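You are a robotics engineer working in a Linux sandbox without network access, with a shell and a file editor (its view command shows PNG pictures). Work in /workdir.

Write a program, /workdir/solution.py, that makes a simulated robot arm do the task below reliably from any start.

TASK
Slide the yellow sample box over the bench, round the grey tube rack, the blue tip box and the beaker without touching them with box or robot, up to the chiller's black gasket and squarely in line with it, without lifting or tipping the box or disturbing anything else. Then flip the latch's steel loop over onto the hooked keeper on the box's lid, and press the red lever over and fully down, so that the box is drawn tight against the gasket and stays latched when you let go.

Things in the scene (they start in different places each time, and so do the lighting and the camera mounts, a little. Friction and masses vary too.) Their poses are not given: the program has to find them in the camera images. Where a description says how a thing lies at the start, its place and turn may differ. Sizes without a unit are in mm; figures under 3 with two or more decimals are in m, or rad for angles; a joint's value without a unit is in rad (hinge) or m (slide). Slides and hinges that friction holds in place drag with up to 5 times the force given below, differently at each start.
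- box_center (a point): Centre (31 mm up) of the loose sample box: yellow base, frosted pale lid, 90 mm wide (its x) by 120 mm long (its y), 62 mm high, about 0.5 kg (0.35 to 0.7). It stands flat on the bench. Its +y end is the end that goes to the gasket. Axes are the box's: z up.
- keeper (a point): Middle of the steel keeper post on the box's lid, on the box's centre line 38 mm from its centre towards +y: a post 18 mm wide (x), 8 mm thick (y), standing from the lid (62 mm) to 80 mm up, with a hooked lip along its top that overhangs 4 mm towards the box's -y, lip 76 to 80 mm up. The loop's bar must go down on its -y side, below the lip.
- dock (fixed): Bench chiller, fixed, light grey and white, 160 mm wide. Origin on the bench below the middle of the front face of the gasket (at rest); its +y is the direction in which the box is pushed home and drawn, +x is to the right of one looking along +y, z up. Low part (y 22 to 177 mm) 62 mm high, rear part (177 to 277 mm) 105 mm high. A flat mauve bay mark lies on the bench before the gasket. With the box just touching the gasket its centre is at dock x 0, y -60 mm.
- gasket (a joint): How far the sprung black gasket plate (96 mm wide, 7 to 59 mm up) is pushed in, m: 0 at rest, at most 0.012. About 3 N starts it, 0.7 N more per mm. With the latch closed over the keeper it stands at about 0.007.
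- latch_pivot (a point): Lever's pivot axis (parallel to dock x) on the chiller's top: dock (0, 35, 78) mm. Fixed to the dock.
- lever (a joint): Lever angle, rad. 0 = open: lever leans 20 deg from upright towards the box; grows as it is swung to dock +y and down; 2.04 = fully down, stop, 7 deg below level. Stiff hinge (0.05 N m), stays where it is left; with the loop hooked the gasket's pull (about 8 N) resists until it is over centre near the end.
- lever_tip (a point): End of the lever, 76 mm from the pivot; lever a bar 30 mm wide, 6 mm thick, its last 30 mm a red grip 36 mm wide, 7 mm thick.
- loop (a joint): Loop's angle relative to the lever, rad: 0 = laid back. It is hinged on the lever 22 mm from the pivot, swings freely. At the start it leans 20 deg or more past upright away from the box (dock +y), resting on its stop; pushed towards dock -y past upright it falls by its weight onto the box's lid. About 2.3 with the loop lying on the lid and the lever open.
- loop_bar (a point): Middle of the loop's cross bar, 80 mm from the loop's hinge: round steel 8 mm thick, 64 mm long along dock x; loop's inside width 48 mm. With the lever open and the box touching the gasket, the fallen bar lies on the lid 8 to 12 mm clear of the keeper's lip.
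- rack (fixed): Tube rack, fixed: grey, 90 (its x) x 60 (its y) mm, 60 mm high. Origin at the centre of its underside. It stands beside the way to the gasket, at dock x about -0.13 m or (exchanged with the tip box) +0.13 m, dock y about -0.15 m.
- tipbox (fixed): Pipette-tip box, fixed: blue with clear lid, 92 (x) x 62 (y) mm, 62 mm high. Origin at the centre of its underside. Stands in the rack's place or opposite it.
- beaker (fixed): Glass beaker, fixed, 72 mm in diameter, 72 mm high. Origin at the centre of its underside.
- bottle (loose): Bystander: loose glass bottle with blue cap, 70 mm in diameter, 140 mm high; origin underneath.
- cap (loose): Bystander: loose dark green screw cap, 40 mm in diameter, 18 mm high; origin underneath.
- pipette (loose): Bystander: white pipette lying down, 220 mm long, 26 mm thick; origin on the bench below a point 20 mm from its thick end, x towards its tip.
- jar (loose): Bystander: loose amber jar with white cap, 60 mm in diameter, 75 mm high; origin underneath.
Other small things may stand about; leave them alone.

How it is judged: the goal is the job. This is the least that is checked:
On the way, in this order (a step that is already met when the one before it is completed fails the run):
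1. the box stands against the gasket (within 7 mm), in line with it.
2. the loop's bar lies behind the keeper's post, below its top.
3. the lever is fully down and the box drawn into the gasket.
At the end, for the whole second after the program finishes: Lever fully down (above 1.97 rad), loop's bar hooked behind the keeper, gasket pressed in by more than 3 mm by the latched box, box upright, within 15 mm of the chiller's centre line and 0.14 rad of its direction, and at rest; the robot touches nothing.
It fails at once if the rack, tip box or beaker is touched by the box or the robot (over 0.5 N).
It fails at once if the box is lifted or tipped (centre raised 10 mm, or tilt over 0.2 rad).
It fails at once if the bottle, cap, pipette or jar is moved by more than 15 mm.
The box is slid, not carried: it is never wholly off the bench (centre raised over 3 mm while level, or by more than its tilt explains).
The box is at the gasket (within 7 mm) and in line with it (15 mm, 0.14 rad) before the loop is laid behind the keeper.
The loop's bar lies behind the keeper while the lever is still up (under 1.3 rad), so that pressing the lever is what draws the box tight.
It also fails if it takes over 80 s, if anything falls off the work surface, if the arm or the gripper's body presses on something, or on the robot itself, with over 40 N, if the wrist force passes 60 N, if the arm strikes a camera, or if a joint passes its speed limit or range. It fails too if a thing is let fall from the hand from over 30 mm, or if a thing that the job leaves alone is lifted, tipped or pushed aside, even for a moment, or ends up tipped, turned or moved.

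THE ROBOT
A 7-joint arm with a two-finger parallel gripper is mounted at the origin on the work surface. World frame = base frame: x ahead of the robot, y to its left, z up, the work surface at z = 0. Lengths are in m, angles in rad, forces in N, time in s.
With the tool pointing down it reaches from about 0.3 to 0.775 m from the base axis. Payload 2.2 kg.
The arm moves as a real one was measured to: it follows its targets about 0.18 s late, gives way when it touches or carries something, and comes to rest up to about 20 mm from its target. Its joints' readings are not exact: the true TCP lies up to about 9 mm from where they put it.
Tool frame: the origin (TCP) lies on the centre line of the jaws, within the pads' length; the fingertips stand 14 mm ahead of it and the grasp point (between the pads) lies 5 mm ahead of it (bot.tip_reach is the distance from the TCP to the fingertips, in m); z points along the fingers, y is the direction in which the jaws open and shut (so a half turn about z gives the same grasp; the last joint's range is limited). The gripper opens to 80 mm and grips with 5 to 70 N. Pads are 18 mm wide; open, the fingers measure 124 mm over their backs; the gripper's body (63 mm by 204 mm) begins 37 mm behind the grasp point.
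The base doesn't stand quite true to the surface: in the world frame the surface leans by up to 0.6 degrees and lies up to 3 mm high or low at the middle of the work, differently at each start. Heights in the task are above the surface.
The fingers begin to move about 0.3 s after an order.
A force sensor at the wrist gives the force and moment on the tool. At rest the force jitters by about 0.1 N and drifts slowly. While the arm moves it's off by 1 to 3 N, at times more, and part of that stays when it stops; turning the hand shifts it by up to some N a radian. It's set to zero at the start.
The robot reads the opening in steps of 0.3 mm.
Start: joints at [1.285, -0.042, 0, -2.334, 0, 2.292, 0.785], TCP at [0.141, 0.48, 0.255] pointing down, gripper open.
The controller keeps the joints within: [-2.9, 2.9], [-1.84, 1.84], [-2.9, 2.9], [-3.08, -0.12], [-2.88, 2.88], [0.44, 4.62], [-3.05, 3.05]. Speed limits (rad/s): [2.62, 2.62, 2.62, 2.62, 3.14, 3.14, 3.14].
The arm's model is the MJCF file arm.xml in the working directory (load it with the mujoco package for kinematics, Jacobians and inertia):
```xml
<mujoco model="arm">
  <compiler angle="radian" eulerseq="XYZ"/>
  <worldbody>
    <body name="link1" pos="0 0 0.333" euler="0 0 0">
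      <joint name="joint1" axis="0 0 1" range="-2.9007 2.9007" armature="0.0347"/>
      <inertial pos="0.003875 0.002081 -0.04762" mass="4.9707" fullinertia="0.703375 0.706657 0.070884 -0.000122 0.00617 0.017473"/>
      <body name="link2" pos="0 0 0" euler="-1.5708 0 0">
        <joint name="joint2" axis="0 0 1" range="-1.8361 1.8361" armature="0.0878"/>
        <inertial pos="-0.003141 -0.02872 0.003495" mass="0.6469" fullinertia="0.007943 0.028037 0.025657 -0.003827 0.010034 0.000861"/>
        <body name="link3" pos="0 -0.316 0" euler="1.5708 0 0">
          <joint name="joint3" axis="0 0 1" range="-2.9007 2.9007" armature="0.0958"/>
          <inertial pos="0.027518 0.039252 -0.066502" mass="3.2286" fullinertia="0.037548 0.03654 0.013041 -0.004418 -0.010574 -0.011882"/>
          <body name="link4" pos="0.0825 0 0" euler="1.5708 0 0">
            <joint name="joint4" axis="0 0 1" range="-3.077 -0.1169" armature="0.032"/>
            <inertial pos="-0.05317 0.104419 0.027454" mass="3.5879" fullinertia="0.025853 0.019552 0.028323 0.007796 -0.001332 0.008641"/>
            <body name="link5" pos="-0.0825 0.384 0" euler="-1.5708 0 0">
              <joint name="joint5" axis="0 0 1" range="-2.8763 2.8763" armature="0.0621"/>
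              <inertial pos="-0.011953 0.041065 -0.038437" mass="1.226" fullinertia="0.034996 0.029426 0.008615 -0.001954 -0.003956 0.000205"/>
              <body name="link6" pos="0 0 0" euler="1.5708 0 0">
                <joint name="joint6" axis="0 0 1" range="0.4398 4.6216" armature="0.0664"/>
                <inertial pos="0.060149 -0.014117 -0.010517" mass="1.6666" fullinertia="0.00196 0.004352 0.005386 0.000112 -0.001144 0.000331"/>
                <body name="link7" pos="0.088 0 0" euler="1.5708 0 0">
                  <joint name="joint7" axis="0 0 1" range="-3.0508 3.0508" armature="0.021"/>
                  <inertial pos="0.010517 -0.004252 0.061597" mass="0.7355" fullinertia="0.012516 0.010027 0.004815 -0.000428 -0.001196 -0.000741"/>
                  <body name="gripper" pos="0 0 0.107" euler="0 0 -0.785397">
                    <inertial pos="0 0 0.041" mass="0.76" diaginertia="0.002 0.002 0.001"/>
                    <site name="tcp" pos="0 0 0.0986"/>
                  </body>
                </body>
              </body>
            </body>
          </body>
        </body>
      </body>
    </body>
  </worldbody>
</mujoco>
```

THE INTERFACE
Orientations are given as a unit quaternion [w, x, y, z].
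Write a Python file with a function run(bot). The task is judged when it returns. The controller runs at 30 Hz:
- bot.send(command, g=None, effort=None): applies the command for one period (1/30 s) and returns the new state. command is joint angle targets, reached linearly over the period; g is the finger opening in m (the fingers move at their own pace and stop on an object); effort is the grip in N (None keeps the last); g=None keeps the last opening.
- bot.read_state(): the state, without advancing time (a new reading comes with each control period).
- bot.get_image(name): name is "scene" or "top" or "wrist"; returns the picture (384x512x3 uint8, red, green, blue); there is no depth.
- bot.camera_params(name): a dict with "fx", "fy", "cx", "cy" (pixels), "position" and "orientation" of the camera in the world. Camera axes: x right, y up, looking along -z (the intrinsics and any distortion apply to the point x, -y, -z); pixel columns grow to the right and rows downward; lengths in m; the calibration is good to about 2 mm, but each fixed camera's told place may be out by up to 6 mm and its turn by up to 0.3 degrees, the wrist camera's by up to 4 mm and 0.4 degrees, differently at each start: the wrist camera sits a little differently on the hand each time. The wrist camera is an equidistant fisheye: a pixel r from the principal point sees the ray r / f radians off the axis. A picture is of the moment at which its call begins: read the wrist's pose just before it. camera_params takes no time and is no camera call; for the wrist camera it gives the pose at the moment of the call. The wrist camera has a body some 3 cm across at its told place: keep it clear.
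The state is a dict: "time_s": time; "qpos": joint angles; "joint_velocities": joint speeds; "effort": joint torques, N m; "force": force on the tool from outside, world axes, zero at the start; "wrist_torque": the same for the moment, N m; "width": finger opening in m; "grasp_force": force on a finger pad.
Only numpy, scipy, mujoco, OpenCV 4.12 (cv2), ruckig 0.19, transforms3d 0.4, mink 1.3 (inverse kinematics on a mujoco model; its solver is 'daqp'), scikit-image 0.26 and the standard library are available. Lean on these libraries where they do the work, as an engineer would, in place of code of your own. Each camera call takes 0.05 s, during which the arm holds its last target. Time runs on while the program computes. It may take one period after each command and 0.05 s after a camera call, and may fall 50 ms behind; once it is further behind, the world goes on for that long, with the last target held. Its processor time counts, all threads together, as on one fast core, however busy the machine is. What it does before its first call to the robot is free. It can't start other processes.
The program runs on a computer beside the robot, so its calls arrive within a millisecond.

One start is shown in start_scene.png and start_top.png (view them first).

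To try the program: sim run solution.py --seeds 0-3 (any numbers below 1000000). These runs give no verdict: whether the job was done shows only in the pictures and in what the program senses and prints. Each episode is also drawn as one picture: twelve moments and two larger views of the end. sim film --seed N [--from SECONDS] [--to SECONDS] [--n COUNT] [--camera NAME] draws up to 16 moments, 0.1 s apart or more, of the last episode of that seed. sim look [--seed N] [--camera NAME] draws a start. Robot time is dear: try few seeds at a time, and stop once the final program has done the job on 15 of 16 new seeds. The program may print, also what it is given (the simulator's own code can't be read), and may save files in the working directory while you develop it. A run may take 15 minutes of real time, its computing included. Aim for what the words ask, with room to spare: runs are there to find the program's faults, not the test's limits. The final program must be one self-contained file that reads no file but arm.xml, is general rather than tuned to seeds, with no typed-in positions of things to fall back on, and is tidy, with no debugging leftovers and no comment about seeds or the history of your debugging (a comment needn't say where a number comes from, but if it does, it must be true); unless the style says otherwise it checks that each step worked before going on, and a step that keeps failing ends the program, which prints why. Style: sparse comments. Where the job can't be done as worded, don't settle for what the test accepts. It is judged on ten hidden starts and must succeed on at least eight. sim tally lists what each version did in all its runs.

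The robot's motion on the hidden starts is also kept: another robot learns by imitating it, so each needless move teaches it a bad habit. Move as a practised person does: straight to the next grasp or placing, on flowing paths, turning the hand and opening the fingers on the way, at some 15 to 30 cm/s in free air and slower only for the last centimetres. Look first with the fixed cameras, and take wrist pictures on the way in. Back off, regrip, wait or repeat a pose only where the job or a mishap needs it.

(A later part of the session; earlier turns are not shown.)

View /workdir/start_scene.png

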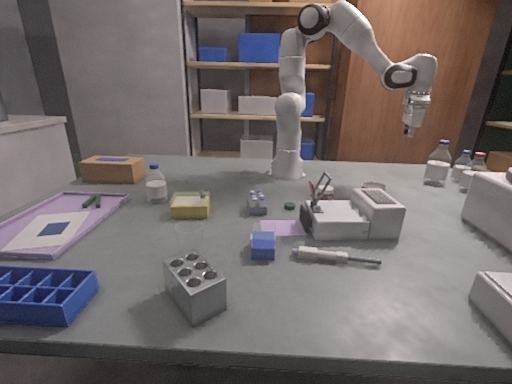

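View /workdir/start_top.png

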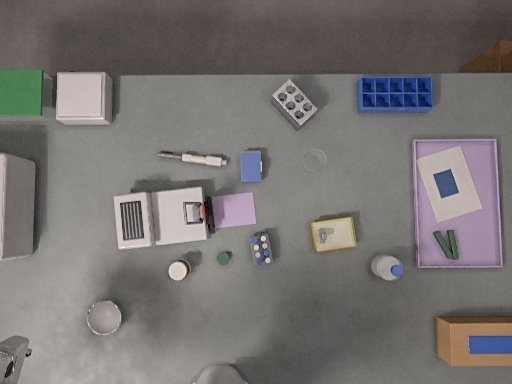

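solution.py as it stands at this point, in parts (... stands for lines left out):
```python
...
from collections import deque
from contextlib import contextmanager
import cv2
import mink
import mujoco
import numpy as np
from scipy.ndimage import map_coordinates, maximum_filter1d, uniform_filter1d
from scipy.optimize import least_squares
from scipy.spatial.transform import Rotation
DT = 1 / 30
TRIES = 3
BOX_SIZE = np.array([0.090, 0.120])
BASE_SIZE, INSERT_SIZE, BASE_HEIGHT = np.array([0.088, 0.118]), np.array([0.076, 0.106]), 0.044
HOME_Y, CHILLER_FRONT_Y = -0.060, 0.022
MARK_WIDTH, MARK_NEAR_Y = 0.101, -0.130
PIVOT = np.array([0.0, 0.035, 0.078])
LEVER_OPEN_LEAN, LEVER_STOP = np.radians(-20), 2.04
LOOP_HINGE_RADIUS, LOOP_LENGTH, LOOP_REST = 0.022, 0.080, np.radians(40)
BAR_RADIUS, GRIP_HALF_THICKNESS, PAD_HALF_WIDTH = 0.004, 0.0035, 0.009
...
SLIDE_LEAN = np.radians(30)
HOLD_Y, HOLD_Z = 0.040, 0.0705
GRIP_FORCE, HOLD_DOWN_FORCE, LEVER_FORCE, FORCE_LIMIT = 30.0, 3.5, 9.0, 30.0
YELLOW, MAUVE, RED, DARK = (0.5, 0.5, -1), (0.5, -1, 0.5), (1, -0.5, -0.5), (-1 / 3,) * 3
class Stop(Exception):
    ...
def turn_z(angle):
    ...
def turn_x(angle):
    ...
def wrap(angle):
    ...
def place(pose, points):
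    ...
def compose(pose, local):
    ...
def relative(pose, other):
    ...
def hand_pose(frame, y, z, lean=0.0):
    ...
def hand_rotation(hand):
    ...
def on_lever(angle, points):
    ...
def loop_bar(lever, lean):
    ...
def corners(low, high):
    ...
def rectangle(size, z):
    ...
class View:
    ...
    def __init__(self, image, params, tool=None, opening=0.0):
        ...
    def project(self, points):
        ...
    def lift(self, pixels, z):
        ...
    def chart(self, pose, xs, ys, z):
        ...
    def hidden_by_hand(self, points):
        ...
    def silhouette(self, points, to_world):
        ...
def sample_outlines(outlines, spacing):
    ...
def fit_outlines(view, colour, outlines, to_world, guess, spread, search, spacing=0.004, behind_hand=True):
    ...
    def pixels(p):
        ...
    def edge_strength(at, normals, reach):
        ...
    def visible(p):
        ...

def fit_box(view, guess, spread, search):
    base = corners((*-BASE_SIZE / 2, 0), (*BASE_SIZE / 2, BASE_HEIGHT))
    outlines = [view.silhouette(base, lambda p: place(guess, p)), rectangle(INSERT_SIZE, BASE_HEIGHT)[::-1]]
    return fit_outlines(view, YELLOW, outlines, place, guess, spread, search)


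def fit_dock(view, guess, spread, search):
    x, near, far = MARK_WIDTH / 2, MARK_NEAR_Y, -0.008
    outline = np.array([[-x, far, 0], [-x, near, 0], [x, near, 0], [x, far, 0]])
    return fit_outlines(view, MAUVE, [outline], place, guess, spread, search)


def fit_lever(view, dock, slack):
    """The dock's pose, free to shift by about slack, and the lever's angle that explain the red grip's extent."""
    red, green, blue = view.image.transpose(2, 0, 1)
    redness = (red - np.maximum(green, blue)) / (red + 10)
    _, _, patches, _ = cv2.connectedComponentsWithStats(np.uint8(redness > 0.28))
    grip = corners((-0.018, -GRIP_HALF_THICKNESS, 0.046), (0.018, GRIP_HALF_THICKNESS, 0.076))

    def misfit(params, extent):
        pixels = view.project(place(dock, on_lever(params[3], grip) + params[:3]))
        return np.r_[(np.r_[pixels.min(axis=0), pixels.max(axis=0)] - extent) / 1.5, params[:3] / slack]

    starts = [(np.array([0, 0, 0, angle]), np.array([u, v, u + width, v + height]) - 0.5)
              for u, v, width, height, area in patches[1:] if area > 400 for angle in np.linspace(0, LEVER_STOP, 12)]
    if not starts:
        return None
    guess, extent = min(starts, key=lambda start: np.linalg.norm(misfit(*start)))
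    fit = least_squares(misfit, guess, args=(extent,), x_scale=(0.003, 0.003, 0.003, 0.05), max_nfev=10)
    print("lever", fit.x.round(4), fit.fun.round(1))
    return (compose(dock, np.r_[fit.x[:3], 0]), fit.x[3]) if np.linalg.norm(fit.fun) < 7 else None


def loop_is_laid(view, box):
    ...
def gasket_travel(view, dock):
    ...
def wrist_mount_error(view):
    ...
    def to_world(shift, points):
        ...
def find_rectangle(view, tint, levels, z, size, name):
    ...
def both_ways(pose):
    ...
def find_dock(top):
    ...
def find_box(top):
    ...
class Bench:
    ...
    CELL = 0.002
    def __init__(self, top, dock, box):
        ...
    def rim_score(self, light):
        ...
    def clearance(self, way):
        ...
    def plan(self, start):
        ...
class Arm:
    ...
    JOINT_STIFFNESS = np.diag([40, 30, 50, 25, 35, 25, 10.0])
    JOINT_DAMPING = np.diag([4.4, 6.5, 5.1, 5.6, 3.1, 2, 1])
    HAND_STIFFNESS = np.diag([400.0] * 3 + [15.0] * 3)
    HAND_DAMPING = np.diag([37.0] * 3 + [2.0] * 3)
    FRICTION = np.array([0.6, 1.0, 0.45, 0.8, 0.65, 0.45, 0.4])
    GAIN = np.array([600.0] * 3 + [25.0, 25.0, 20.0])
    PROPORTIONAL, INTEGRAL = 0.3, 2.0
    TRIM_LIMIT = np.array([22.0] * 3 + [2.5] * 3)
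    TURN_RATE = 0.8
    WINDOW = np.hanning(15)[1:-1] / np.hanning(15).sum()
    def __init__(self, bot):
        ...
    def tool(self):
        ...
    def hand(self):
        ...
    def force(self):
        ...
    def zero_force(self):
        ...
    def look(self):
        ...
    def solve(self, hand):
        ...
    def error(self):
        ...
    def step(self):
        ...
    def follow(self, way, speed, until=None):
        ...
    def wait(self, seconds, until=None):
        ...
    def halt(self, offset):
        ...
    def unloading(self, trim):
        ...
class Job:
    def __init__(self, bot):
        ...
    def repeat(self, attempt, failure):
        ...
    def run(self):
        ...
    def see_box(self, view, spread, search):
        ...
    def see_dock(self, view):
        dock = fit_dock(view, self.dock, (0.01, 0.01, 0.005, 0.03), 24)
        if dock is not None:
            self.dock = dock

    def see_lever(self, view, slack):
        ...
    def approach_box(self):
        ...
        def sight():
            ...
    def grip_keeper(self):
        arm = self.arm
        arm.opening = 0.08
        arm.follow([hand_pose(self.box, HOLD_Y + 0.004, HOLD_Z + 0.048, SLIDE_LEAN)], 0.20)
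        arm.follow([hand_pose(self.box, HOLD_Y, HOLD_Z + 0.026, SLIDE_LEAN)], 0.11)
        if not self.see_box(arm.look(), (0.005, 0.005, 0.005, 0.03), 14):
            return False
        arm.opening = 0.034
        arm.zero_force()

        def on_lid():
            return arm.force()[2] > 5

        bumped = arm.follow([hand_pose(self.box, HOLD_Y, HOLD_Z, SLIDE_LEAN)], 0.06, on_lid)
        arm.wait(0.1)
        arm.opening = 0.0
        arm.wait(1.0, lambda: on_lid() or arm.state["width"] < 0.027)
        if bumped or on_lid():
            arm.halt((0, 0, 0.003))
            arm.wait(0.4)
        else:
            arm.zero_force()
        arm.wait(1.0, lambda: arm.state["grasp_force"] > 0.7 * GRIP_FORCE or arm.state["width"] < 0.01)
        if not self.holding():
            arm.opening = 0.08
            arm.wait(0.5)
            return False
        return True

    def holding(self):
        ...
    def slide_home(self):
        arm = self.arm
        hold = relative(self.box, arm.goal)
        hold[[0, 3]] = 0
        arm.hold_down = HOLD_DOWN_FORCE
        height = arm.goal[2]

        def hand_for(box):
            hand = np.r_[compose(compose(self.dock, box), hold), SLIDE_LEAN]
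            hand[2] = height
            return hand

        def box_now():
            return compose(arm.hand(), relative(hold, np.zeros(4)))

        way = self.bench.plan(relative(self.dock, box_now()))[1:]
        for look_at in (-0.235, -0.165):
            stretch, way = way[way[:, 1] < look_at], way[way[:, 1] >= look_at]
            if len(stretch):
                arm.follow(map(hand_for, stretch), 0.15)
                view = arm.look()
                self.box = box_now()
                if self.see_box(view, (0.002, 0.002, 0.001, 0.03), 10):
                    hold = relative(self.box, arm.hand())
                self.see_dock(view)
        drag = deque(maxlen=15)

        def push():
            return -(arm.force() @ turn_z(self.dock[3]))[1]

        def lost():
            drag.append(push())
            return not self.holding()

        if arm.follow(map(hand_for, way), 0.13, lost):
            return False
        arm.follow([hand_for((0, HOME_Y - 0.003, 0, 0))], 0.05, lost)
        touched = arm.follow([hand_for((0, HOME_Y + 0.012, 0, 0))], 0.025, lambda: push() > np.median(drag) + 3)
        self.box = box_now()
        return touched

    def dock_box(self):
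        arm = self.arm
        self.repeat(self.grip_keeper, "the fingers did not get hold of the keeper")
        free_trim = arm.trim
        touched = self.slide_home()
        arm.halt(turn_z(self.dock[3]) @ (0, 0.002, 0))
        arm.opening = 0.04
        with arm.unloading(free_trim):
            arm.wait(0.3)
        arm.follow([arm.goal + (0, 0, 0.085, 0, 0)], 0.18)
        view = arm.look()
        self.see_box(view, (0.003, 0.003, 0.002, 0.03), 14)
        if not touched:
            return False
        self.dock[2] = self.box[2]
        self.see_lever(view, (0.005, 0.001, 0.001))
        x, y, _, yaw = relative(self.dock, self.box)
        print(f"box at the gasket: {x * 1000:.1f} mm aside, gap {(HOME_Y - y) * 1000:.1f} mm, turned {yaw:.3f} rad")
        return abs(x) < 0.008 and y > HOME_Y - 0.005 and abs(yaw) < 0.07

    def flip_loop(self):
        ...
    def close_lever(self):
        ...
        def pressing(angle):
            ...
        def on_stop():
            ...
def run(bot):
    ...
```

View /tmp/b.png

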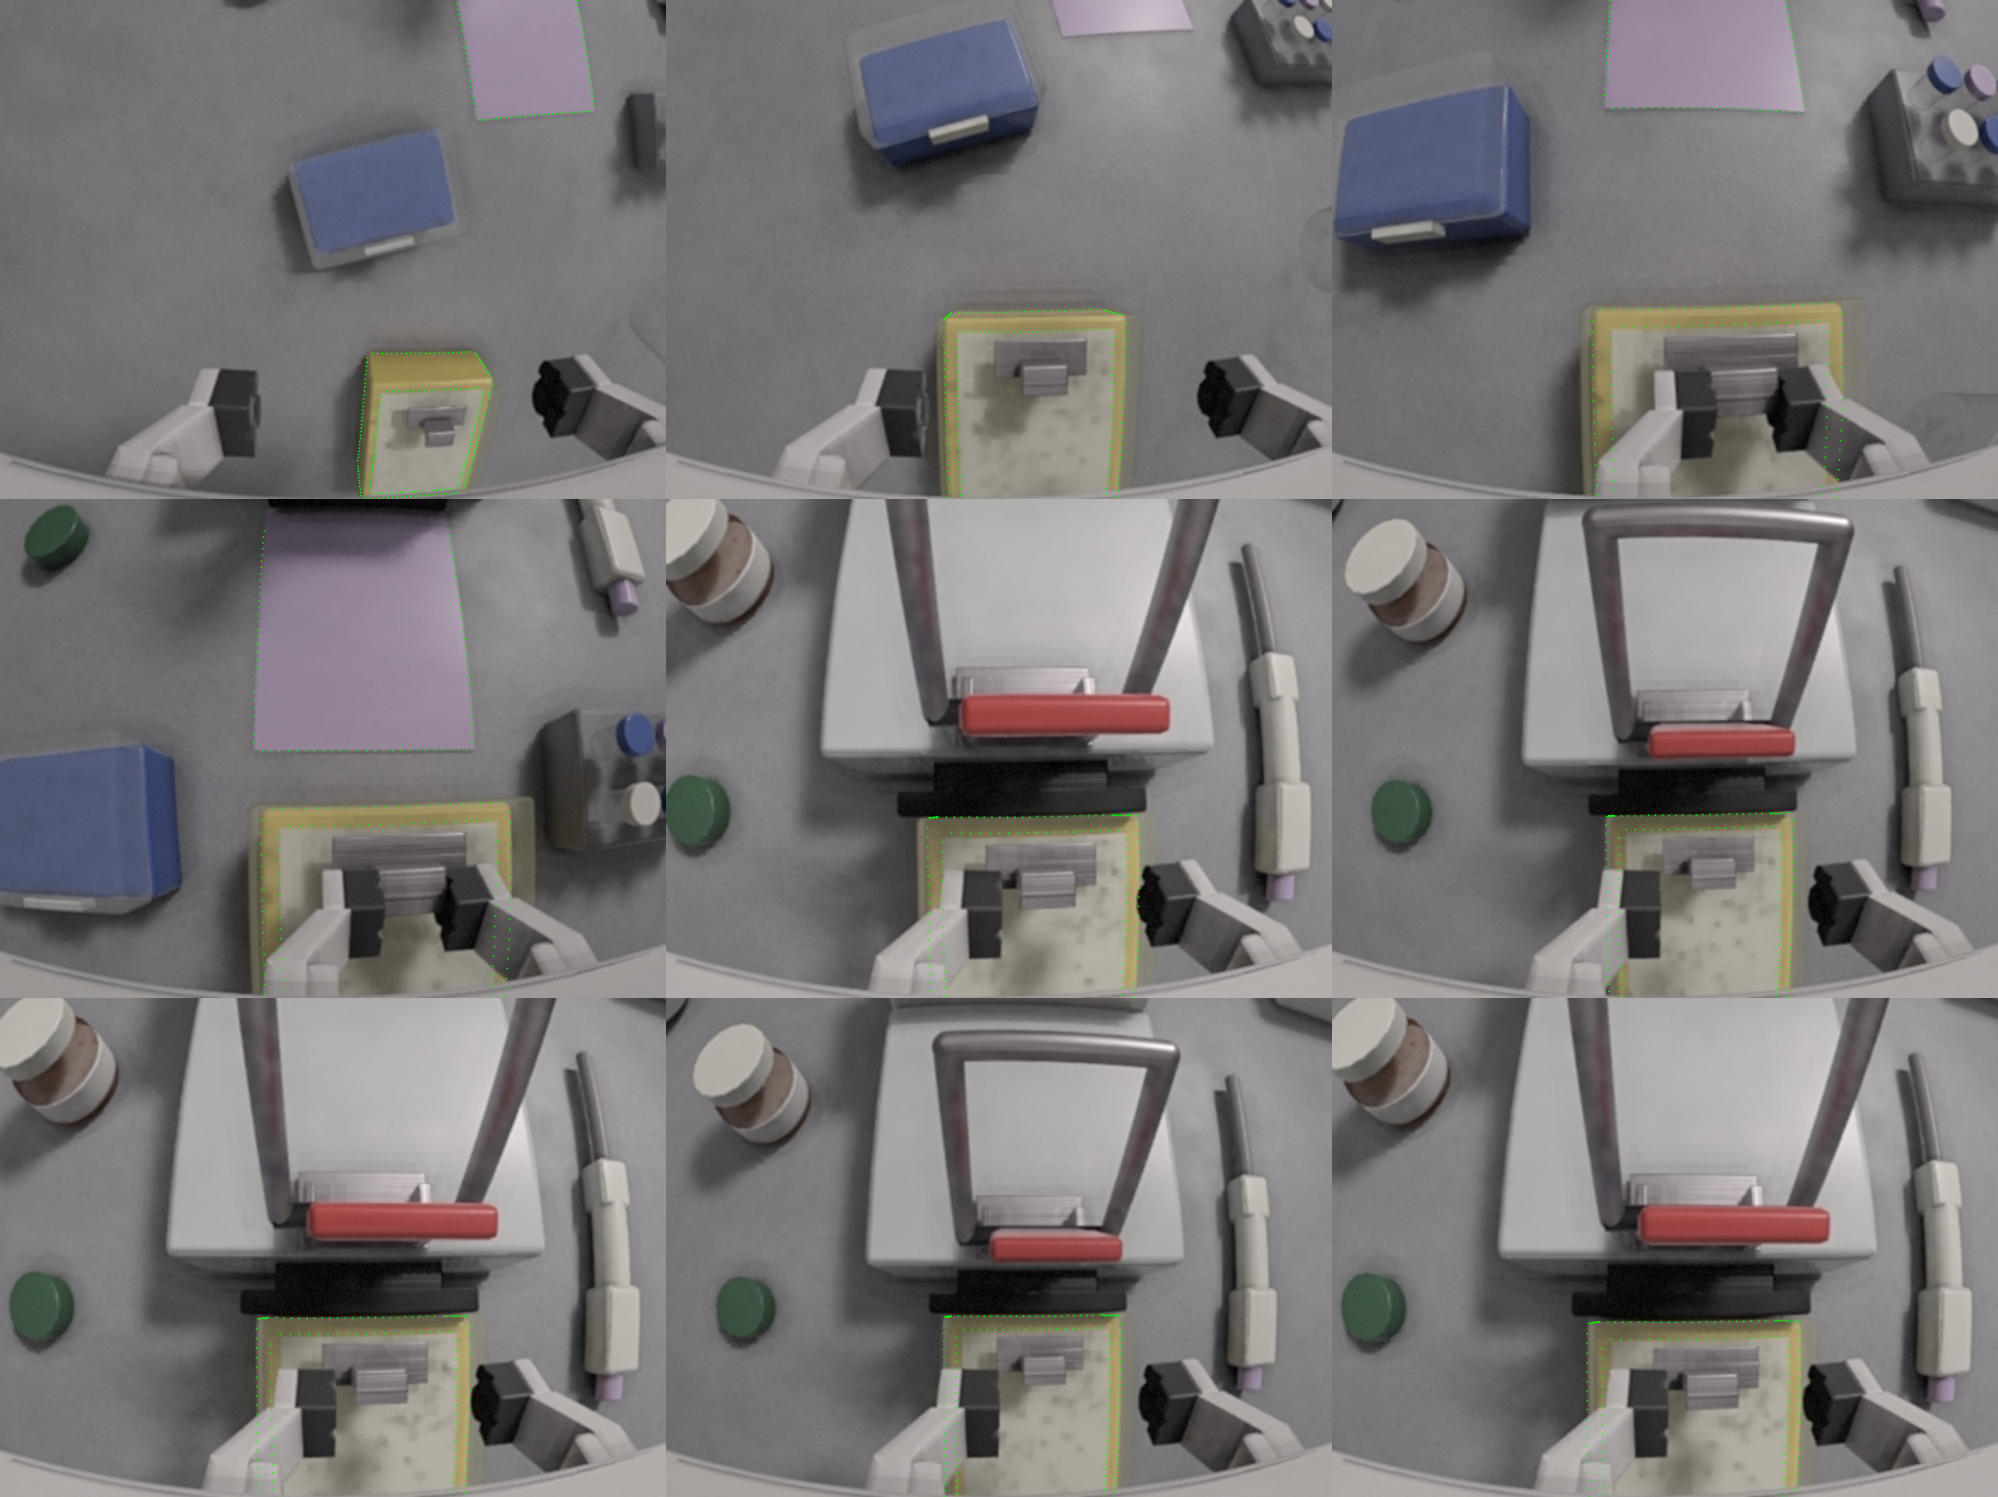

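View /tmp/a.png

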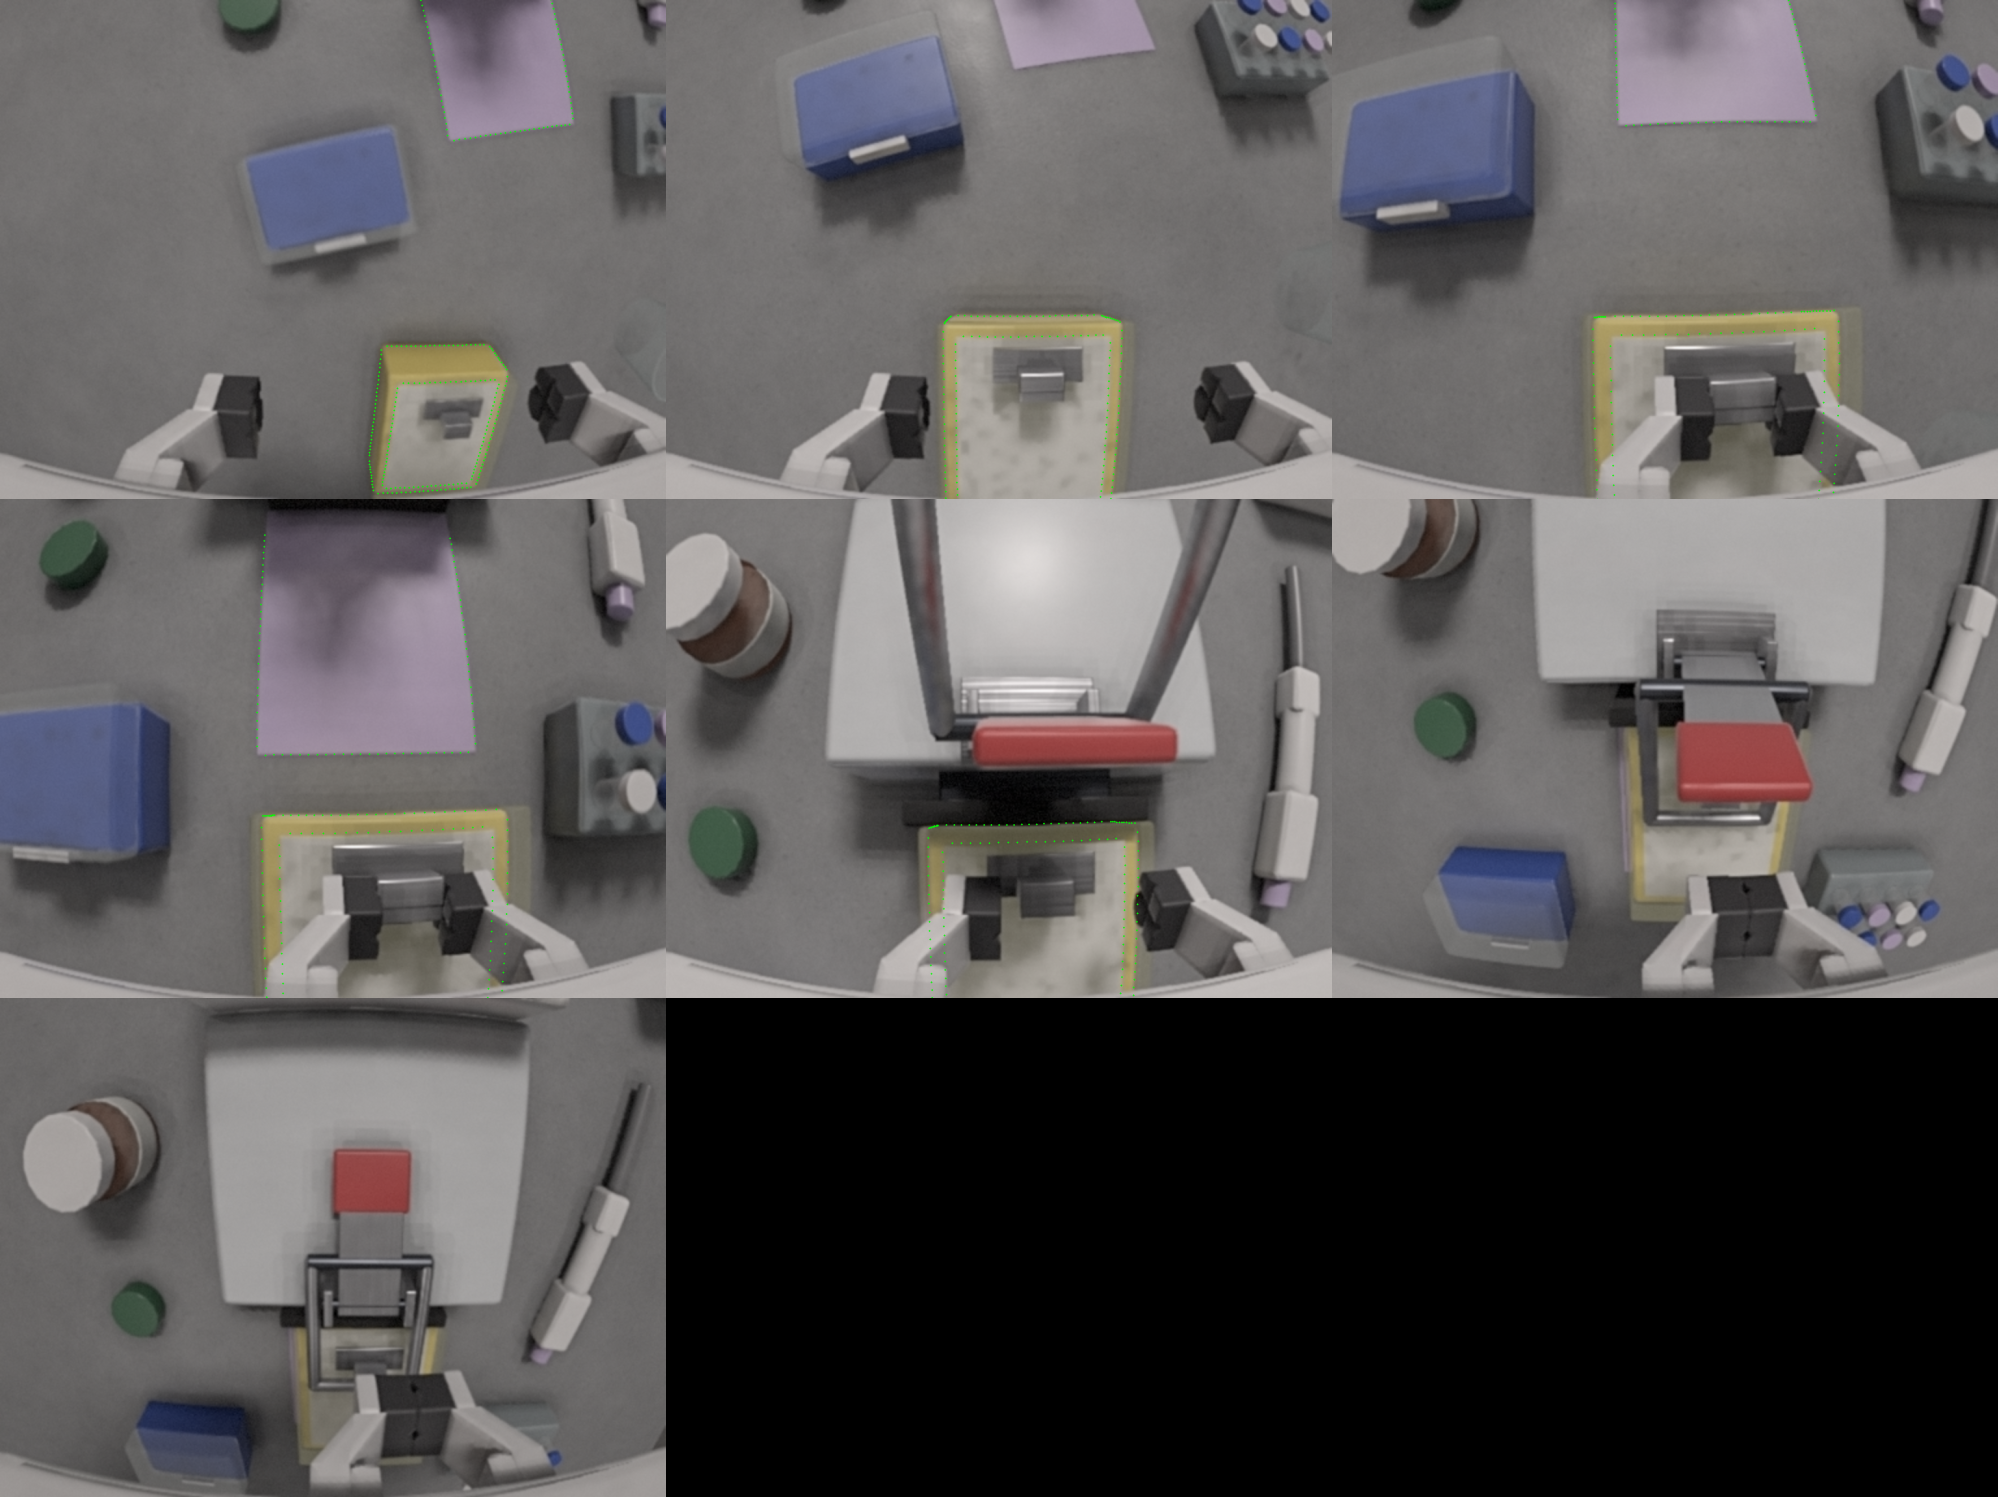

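```bash
cd /workdir; python - <<'E'
s=open('solution.py').read()
def rep(a,b):
    global s
    assert s.count(a)==1,(s.count(a),a); s=s.replace(a,b)
a=s.index("def fit_dock(");b=s.index("def fit_lever(")
s=s[:a]+'''def fit_dock(view, guess, spread, search, covered_to=-np.inf):
    """Fit the part of the bay mark's outline that lies beyond dock y = covered_to."""
    x, near, far = MARK_WIDTH / 2, max(MARK_NEAR_Y, covered_to), -0.008
    outline = np.array([[-x, far, 0], [-x, near, 0], [x, near, 0], [x, far, 0]])
    outlines = [outline] if near == MARK_NEAR_Y else [outline[:2], outline[2:]]
    return fit_outlines(view, MAUVE, outlines, place, guess, spread, search)


'''+s[b:]
rep('''        dock = fit_dock(view, self.dock, (0.01, 0.01, 0.005, 0.03), 24)
''','''        front = relative(self.dock, self.box)[1] + BOX_SIZE[1] / 2 + 0.008
        if front < MARK_NEAR_Y:
            dock = fit_dock(view, self.dock, (0.01, 0.01, 0.005, 0.03), 24)
        else:
            dock = fit_dock(view, self.dock, (0.005, 0, 0.001, 0.005), 14, min(front, -0.045))
''')
rep("for look_at in (-0.235, -0.165):","for look_at in (-0.20, -0.10):")
rep('''        arm.follow([hand_pose(self.box, HOLD_Y, HOLD_Z + 0.026, SLIDE_LEAN)], 0.11)
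''','''        arm.follow([hand_pose(self.box, HOLD_Y, HOLD_Z + 0.026, SLIDE_LEAN)], 0.11)
        arm.wait(1.0, lambda: arm.state["width"] > 0.075)
''')
a=s.index("        way = self.bench.plan(relative(self.dock, box_now()))");b=s.index("    def dock_box")
s=s[:a]+'''        pushes = [1.5]

        def push():
            return -(arm.force() @ turn_z(self.dock[3]))[1]

        def slipped():
            pushes.append(push())
            return not self.holding()

        def at_gasket():
            due = relative(self.dock, box_now())[1] > HOME_Y - 0.0025
            return push() > max(1.0, np.median(pushes[-20:])) + (2.2 if due else 5.0)

        way = self.bench.plan(relative(self.dock, box_now()))[1:]
        for look_at in (-0.20, -0.10):
            stretch, way = way[way[:, 1] < look_at], way[way[:, 1] >= look_at]
            if len(stretch):
                if arm.follow(map(hand_for, stretch), 0.15, slipped):
                    break
                view = arm.look()
                self.box = box_now()
                if self.see_box(view, (0.002, 0.002, 0.001, 0.03), 10):
                    hold = relative(self.box, arm.hand())
                self.see_dock(view)
        touched = (self.holding()
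                   and not arm.follow(map(hand_for, way), 0.12, slipped)
                   and not arm.follow([hand_for((0, HOME_Y - 0.003, 0, 0))], 0.05, slipped)
                   and (arm.follow([hand_for((0, HOME_Y + 0.014, 0, 0))], 0.03, at_gasket) or arm.wait(0.8, at_gasket)))
        self.box = box_now()
        return touched

'''+s[b:]
rep("self.see_box(view, (0.003, 0.003, 0.002, 0.03), 14)","self.see_box(view, (0.003, 0.003, 0.0003, 0.02), 14)")
open('solution.py','w').write(s)
E
cat solution.py hook.py > dev.py; sim run dev.py --seeds 3-5
```

```text
seed 3: ran (15.59 s, 0.14 s of it while the program computed)
  peaks (forces smoothed over 0.04 s; joint_speed as a share of its limit): {'wrist_N': 15.95, 'joint_speed': 0.37}
  printed:
    lever [-0.0035  0.0003 -0.001   0.1193] [-0.5 -0.4  0.7  0.5 -0.7  0.3 -1. ]
    box at the gasket: 5.2 mm aside, gap -0.8 mm, turned -0.004 rad
    bar 0.069 13.5
    lever [0.0006 0.002  0.0004 0.1127] [ 0.4  0.4 -0.4 -0.4  0.2  0.5  0.4]
    stop height 0.003415177292154445
    lever [-4.0000e-04  2.1000e-03 -0.0000e+00  1.9847e+00] [ 0.2 -0.1 -0.1  0.1 -0.1  0.4 -0. ]
    lever down, gasket pressed in 5.5 mm
    done: the box is latched
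    log 9cae75
seed 4: ran (14.85 s, 0.13 s of it while the program computed)
  peaks (forces smoothed over 0.04 s; joint_speed as a share of its limit): {'wrist_N': 13.64, 'joint_speed': 0.44}
  printed:
    lever [-0.0015  0.0003 -0.0013  0.0963] [-1.  -0.8  1.   0.8 -0.3  0.3 -1.3]
    box at the gasket: 1.7 mm aside, gap -1.6 mm, turned 0.008 rad
    bar 0.072 13.5
    lever [ 0.0006  0.0003 -0.0005  0.1154] [-0.8 -0.2  0.7  0.3  0.2  0.1 -0.5]
    stop height 0.005213186952147758
    lever [-1.0000e-03  5.3000e-03 -1.0000e-04  2.0371e+00] [ 0.2 -0.  -0.2  0.2 -0.3  1.1 -0.1]
    lever down, gasket pressed in 6.0 mm
    done: the box is latched
    log 101081
seed 5: ran (15.5 s, 0.12 s of it while the program computed)
  peaks (forces smoothed over 0.04 s; joint_speed as a share of its limit): {'wrist_N': 14.9, 'joint_speed': 0.36}
  printed:
    lever [-0.0032 -0.0002 -0.0003  0.0757] [ 0.  -1.   0.   0.5 -0.6 -0.2 -0.3]
    box at the gasket: 5.1 mm aside, gap -2.7 mm, turned 0.000 rad
    bar 0.074 12.5
    lever [0.0012 0.0021 0.0005 0.0631] [ 0.4  0.5 -0.5 -0.5  0.3  0.5  0.5]
    stop height 0.0041231504063580365
    lever [-3.0000e-04  2.7000e-03 -0.0000e+00  2.0003e+00] [ 0.2 -0.1 -0.2  0.2 -0.1  0.5 -0. ]
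    lever down, gasket pressed in 6.0 mm
    done: the box is latched
    log 3cf5c8
seed 3 drawn, picture: /workdir/pics/film_21_3.png
seed 4 drawn, picture: /workdir/pics/film_21_4.png
seed 5 drawn, picture: /workdir/pics/film_21_5.png
3 run
```

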